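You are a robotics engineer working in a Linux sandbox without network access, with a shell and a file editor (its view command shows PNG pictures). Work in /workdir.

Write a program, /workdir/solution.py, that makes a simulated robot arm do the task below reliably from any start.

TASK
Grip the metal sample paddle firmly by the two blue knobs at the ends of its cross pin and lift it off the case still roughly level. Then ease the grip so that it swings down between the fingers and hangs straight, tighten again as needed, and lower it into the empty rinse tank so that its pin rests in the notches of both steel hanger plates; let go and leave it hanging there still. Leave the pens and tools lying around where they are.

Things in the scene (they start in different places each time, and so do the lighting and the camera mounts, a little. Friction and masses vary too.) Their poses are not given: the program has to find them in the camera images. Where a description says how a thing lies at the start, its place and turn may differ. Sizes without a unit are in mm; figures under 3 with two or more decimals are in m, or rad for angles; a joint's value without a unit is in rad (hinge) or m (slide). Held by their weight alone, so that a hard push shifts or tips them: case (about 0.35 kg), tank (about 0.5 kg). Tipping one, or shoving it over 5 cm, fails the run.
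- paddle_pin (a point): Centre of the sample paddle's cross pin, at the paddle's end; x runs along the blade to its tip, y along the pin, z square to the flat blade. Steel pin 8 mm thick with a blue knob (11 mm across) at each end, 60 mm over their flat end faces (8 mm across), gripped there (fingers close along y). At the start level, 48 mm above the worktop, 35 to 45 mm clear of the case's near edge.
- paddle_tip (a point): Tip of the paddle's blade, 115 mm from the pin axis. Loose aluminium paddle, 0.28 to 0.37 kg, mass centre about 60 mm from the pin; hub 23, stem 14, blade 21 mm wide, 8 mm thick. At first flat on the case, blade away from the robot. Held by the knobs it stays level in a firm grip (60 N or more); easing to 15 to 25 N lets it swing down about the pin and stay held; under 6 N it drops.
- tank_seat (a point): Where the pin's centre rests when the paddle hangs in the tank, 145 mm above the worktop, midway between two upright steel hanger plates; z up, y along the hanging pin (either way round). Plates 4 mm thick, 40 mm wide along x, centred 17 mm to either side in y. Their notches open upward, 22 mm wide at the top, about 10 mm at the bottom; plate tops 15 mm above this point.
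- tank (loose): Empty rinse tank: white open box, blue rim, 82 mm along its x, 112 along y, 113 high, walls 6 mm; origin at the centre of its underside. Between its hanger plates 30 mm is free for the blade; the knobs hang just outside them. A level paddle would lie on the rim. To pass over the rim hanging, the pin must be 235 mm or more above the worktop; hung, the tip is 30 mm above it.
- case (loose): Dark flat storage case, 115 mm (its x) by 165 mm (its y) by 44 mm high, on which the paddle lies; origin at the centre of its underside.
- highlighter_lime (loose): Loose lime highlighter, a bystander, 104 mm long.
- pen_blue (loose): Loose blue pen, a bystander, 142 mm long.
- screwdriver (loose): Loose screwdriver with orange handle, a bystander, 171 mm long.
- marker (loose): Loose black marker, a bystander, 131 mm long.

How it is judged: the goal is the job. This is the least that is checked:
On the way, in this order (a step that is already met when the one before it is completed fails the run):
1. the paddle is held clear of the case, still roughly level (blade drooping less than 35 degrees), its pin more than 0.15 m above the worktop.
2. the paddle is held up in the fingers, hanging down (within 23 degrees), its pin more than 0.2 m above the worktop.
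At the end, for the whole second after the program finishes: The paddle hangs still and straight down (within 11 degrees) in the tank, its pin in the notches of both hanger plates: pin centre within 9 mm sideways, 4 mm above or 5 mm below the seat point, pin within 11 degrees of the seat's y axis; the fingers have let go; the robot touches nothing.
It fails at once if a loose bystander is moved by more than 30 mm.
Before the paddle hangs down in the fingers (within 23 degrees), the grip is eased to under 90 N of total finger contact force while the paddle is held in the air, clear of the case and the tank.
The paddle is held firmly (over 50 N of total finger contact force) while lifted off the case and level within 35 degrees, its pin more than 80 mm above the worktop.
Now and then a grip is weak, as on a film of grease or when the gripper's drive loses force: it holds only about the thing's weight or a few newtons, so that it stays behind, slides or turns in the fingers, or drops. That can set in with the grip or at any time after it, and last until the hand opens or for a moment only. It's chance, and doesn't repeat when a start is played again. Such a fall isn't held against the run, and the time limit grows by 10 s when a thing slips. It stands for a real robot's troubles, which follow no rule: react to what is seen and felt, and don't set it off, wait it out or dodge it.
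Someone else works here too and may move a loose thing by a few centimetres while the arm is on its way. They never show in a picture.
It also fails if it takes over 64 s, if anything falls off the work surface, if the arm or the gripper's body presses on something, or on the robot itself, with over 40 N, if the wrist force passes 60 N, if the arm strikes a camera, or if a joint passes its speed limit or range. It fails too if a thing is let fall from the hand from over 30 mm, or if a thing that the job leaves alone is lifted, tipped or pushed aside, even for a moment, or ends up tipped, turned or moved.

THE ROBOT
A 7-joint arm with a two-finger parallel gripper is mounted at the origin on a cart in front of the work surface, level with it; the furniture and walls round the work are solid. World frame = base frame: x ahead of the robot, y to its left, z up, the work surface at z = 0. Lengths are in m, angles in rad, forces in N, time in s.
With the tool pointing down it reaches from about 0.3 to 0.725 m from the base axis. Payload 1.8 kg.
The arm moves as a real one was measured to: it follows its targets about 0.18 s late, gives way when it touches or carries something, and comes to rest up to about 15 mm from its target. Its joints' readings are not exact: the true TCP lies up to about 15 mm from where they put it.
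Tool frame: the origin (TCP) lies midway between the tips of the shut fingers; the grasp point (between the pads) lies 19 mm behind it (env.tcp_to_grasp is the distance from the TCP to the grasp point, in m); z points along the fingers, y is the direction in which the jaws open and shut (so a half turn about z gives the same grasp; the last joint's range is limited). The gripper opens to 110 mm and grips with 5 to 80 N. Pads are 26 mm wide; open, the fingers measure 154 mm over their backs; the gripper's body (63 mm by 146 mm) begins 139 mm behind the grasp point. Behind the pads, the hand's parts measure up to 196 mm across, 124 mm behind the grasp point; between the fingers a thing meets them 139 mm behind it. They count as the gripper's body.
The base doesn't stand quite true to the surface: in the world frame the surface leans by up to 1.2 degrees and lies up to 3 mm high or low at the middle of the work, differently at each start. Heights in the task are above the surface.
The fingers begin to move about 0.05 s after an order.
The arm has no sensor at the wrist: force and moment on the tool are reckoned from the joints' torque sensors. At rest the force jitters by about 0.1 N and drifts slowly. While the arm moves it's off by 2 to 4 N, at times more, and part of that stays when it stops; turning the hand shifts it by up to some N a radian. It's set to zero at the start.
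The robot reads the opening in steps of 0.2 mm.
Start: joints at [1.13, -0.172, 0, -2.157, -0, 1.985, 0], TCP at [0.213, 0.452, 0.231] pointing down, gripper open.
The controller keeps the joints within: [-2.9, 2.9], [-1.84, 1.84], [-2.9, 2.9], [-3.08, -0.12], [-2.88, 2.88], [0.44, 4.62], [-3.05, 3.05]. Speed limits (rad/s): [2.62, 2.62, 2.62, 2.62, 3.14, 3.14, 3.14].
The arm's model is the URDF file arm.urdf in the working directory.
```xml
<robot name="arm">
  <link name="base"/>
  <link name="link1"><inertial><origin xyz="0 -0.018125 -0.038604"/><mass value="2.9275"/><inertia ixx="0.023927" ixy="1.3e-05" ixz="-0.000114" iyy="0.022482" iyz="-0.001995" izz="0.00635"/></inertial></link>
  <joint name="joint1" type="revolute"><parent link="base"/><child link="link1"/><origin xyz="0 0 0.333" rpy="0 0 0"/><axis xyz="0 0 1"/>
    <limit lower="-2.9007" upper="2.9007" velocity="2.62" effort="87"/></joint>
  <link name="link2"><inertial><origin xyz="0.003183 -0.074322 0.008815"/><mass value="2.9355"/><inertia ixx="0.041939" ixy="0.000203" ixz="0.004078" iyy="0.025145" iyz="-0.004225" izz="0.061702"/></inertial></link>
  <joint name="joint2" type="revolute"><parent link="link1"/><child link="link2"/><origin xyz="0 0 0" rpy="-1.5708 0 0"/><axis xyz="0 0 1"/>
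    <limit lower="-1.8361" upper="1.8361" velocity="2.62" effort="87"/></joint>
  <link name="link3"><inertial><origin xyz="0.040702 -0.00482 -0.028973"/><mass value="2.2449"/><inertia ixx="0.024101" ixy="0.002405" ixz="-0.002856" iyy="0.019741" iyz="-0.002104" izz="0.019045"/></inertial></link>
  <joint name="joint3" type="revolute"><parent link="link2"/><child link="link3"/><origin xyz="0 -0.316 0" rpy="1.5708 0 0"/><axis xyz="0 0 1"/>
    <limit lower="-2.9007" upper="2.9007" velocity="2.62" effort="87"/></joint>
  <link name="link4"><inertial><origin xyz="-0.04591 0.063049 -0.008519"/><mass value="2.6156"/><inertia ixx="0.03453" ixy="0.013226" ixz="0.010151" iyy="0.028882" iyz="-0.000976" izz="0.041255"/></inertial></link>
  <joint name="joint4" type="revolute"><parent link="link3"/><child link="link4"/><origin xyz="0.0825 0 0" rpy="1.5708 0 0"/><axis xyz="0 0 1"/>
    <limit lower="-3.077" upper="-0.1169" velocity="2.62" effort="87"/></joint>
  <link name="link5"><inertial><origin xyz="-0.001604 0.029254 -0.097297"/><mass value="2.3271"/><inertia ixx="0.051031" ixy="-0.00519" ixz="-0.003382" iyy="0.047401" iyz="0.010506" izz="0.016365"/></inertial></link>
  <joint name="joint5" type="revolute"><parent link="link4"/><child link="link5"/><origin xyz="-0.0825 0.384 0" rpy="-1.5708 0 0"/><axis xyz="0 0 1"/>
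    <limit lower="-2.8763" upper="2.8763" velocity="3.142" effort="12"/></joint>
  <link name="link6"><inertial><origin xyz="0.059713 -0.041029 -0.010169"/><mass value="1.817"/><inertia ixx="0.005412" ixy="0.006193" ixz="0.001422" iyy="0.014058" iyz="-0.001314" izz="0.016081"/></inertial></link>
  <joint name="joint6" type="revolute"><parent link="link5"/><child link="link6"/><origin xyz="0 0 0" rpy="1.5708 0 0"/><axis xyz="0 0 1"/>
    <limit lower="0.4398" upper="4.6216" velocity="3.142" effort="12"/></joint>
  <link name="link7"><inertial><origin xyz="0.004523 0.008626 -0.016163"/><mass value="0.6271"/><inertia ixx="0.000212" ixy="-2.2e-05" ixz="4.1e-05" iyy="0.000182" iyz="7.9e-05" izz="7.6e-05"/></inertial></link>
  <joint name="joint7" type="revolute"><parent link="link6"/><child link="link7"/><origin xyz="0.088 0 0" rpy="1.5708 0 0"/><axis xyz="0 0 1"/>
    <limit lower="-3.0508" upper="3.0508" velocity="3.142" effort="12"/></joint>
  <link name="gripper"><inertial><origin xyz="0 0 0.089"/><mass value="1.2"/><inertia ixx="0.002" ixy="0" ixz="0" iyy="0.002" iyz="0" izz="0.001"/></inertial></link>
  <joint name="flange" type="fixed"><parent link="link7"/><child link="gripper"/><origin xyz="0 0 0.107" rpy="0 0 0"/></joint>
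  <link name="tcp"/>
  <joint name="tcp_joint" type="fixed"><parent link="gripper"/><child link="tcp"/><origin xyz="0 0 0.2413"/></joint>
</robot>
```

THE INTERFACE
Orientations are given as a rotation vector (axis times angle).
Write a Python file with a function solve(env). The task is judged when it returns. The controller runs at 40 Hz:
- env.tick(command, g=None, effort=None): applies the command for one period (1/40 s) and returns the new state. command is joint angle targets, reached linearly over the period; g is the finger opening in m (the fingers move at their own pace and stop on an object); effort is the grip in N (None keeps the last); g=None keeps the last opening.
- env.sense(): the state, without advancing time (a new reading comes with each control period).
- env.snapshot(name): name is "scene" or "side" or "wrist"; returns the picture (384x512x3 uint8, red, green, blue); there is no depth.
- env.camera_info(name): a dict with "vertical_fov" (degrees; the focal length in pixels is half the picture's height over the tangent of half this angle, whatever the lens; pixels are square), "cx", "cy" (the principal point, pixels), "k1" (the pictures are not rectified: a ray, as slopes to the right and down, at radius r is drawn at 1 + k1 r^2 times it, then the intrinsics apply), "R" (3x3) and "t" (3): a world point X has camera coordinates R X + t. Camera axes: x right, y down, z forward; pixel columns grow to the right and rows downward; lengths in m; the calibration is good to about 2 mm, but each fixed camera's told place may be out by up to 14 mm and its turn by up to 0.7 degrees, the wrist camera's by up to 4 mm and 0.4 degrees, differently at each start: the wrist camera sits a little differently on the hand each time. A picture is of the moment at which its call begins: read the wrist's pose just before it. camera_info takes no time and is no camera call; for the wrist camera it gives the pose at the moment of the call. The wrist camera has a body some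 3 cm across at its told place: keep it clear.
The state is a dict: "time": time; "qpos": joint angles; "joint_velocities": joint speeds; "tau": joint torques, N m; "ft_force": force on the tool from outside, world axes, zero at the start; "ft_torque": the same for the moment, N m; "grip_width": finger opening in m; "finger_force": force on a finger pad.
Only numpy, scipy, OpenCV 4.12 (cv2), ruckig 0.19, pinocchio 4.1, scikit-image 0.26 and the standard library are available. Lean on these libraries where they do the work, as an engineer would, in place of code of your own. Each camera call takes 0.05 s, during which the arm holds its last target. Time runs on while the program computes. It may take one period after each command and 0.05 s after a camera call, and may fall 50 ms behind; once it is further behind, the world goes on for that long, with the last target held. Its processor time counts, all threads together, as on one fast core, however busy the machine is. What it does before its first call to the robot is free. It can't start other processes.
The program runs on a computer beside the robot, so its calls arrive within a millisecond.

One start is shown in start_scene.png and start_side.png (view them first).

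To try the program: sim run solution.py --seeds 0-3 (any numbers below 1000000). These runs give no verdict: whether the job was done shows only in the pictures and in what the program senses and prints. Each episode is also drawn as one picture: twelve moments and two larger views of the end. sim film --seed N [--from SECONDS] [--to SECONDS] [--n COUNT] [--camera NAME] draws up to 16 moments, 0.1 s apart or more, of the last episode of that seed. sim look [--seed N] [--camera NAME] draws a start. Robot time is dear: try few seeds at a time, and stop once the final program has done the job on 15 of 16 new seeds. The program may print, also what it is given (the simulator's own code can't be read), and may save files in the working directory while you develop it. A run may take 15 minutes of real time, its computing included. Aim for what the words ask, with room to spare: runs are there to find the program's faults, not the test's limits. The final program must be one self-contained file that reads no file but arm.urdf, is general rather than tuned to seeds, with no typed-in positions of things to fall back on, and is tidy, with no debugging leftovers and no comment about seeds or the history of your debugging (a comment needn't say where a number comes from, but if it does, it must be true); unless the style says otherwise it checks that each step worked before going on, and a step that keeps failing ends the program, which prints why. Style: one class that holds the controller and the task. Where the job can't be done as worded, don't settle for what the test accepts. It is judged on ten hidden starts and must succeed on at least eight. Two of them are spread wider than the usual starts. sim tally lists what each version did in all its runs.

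View /workdir/start_scene.png

View /workdir/start_side.png

```bash
cd /workdir; ls -la; sim --help; sim run --help; sim look --help; sim film --help; nproc; python3 --version
```

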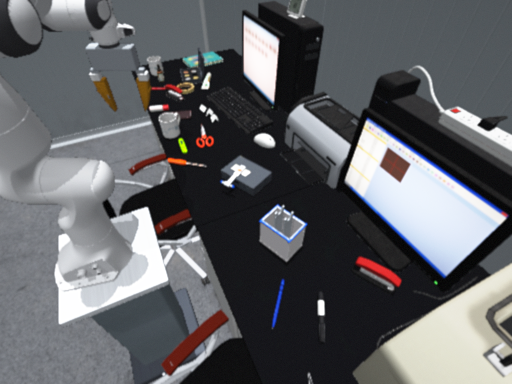

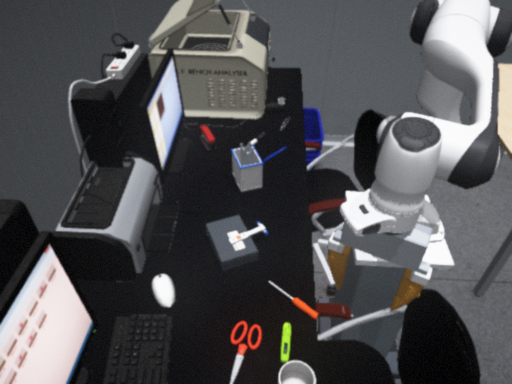

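```text
total 624
drwxr-xr-x  3 agent agent   4096 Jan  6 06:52 .
drwxr-xr-x 23 root  root    4096 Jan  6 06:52 ..
-rw-r--r--  1 agent agent   3548 Jan  1  1970 arm.urdf
drwxr-xr-x  2 agent agent   4096 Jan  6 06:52 pics
-rw-r--r--  1 agent agent 294510 Jan  1  1970 start_scene.png
-rw-r--r--  1 agent agent 325204 Jan  1  1970 start_side.png
usage: sim [-h] {run,look,film,tally} ...

positional arguments:
  {run,look,film,tally}

options:
  -h, --help            show this help message and exit
usage: sim run [-h] [--seeds SEEDS] [--film] program

positional arguments:
  program

options:
  -h, --help     show this help message and exit
  --seeds SEEDS
  --film
usage: sim look [-h] [--seed SEED] [--camera CAMERA]

options:
  -h, --help       show this help message and exit
  --seed SEED
  --camera CAMERA
usage: sim film [-h] [--seed SEED] [--from START] [--to STOP] [--n N]
                [--camera CAMERA]

options:
  -h, --help       show this help message and exit
  --seed SEED
  --from START
  --to STOP
  --n N
  --camera CAMERA
4
Python 3.13.15
```

```bash
cd /workdir; for s in 0 1 2 3; do sim look --seed $s; done; sim look --seed 0 --camera wrist; ls -la pics; sim tally; python3 -c "import cv2,pinocchio,ruckig,scipy;print('ok')"; python3 -c "import matplotlib"
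```

```text
picture: /workdir/pics/look_1.png
picture: /workdir/pics/look_2.png
picture: /workdir/pics/look_3.png
picture: /workdir/pics/look_4.png
picture: /workdir/pics/look_5.png
total 1480
drwxr-xr-x 2 agent agent   4096 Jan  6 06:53 .
drwxr-xr-x 3 agent agent   4096 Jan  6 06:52 ..
-rw-r--r-- 1 agent agent 280598 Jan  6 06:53 look_1.png
-rw-r--r-- 1 agent agent 292447 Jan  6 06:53 look_2.png
-rw-r--r-- 1 agent agent 291383 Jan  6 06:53 look_3.png
-rw-r--r-- 1 agent agent 289187 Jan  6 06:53 look_4.png
-rw-r--r-- 1 agent agent 341243 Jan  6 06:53 look_5.png
no runs yet
ok
Traceback (most recent call last):
  File "<string>", line 1, in <module>
    import matplotlib
ModuleNotFoundError: No module named 'matplotlib'
```

```bash
cd /workdir; python3 -c "
import cv2,numpy as np
ims=[cv2.imread(f'pics/look_{i}.png') for i in range(1,6)]
print([i.shape for i in ims])
cv2.imwrite('m.png',np.vstack([np.hstack(ims[:2]),np.hstack(ims[2:4])]))
"
```

View /workdir/m.png

View /workdir/pics/look_5.png

```text
[(384, 512, 3), (384, 512, 3), (384, 512, 3), (384, 512, 3), (384, 512, 3)]
```

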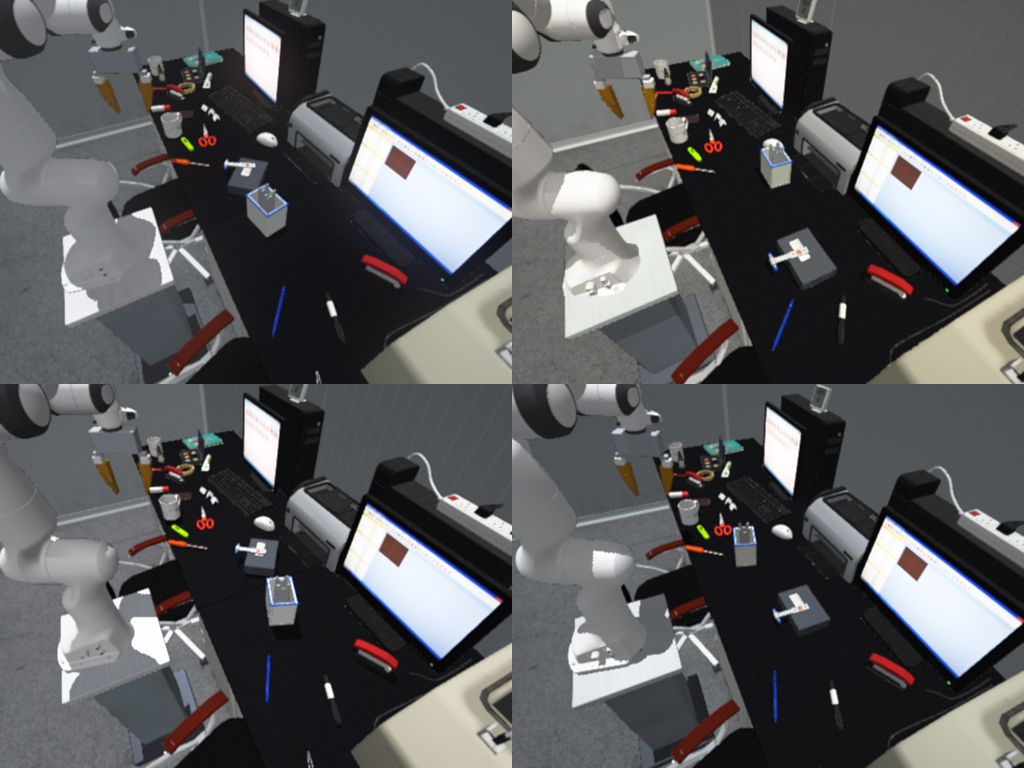

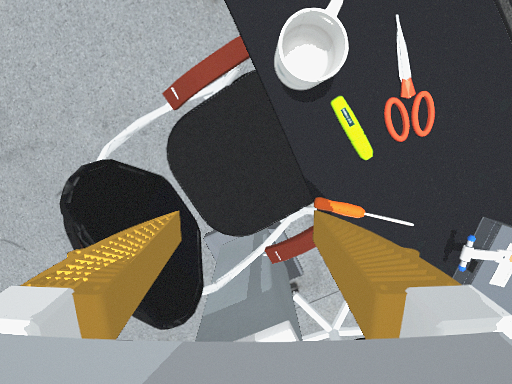

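```bash
cd /workdir; mkdir -p dev data; cat > dev/p0.py <<'E'
import numpy as np, pinocchio as pin, pickle
def solve(env):
    np.set_printoptions(precision=4,suppress=True)
    m=pin.buildModelFromUrdf('arm.urdf'); d=m.createData()
    s=env.sense(); print(s, env.tcp_to_grasp, [a for a in dir(env) if a[0]!='_'])
    pin.framesForwardKinematics(m,d,np.array(s['qpos'])); T=d.oMf[m.getFrameId('tcp')].homogeneous
    print(T)
    out={}
    for n in ('scene','side','wrist'):
        c=env.camera_info(n); print(n,c)
        R=np.array(c['R']);t=np.array(c['t']); print('pos',-R.T@t)
        if n=='wrist':
            print('in tool',T[:3,:3].T@(-R.T@t-T[:3,3]), T[:3,:3].T@R.T)
        out[n]=(c,env.snapshot(n))
    pickle.dump(out,open('data/p0.pkl','wb'))
E
sim run dev/p0.py --seeds 0; ls data pics
```

```text
seed 0: ran (1.45 s)
  peaks (forces smoothed over 0.04 s; joint_speed as a share of its limit): {'wrist_N': 0.09, 'joint_speed': 0.0}
  printed:
    {'time': 0.0, 'qpos': array([ 1.13  , -0.1728, -0.0001, -2.1558, -0.    ,  1.985 ,  0.    ]), 'joint_velocities': array([-0.0028, -0.0012, -0.0024, -0.0001,  0.0011,  0.0045,  0.0003]), 'tau': array([ -0.1339, -26.9781,  -0.3368,  24.7869,   0.7236,   2.5348,
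             0.1322]), 'ft_force': array([0., 0., 0.]), 'ft_torque': array([-0.0025, -0.0016, -0.0037]), 'finger_force': 0.0, 'grip_width': 0.11052600000000001} 0.0189 ['IKError', 'camera_info', 'sense', 'snapshot', 'tcp_to_grasp', 'tick']
    [[ 0.4267  0.9044  0.0008  0.2136]
     [ 0.9044 -0.4267  0.0018  0.4527]
     [ 0.002  -0.     -1.      0.2321]
     [ 0.      0.      0.      1.    ]]
    scene {'vertical_fov': 67.8798411801306, 'cx': 251.51748845085646, 'cy': 192.2695824689705, 'k1': -0.0014759939733933664, 'R': array([[ 0.8991, -0.4364, -0.0341],
           [-0.3343, -0.6344, -0.6969],
           [ 0.2825,  0.6381, -0.7163]]), 't': array([-0.4337,  0.216 ,  0.9223])}
    pos [ 0.2016 -0.6407  0.7964]
    side {'vertical_fov': 51.4365526166243, 'cx': 250.67923356559388, 'cy': 187.83817560511062, 'k1': -0.030911292142327868, 'R': array([[-0.998 , -0.0632, -0.0044],
           [-0.0386,  0.6611, -0.7493],
           [ 0.0502, -0.7476, -0.6622]]), 't': array([0.474 , 0.1171, 1.3487])}
    pos [0.4098 0.9609 0.9829]
    wrist {'vertical_fov': 68.88059569641852, 'cx': 255.3420148651575, 'cy': 194.68567181395036, 'k1': -0.06741556888097615, 'R': array([[ 0.9049, -0.4257,  0.001 ],
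           [-0.4154, -0.8824,  0.2211],
           [-0.0933, -0.2005, -0.9753]]), 't': array([-0.0084,  0.4601,  0.5696])}
    pos [0.2518 0.5166 0.4538]
    in tool [ 0.0746  0.0073 -0.2216] [[ 0.0011 -0.9748 -0.2231]
     [ 1.      0.0009  0.0012]
     [-0.001  -0.2231  0.9748]]
1 run
data:
p0.pkl

pics:
look_1.png
look_2.png
look_3.png
look_4.png
look_5.png
```

```bash
cd /workdir; cat > dev/bp.py <<'E'
import pickle,numpy as np,cv2
np.set_printoptions(precision=3,suppress=True)
o=pickle.load(open('data/p0.pkl','rb'))
def ray(c,u,v):
    f=192/np.tan(np.radians(c['vertical_fov']/2)); d=np.array([(u-c['cx'])/f,(v-c['cy'])/f,1]); return -c['R'].T@c['t'], c['R'].T@d
def bp(c,u,v,z):
    p,d=ray(c,u,v); return p+d*(z-p[2])/d[2]
c=o['scene'][0]
for n,(u,v,z) in dict(pin0=(225,165,.048),tank0=(267,199,.113),pin1=(262,262,.048),tank1=(263,157,.113),pin2=(238,165,.048),tank2=(281,207,.113),pin3=(265,229,.048),tank3=(233,152,.113),
  printer1=(285,150,0),printer2=(335,188,0),mon1=(345,185,.08),mon2=(445,283,.08),edge=(215,270,0),edge2=(160,140,0)).items(): print(n,bp(c,u,v,z))
cv2.imwrite('m.png',np.hstack([cv2.resize(o[n][1][:,:,::-1],None,fx=1.6,fy=1.6,interpolation=cv2.INTER_CUBIC) for n in ('scene','side')]))
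E
python3 dev/bp.py
```

View /workdir/m.png

```text
pin0 [0.469 0.215 0.048]
tank0 [ 0.502 -0.083  0.113]
pin1 [ 0.399 -0.247  0.048]
tank1 [0.591 0.116 0.113]
pin2 [0.516 0.19  0.048]
tank2 [ 0.525 -0.134  0.113]
pin3 [ 0.463 -0.144  0.048]
tank3 [0.503 0.198 0.113]
printer1 [0.766 0.238 0.   ]
printer2 [ 0.814 -0.062 -0.   ]
mon1 [ 0.793 -0.125  0.08 ]
mon2 [ 0.787 -0.536  0.08 ]
edge [ 0.269 -0.18   0.   ]
edge2 [0.278 0.592 0.   ]
```

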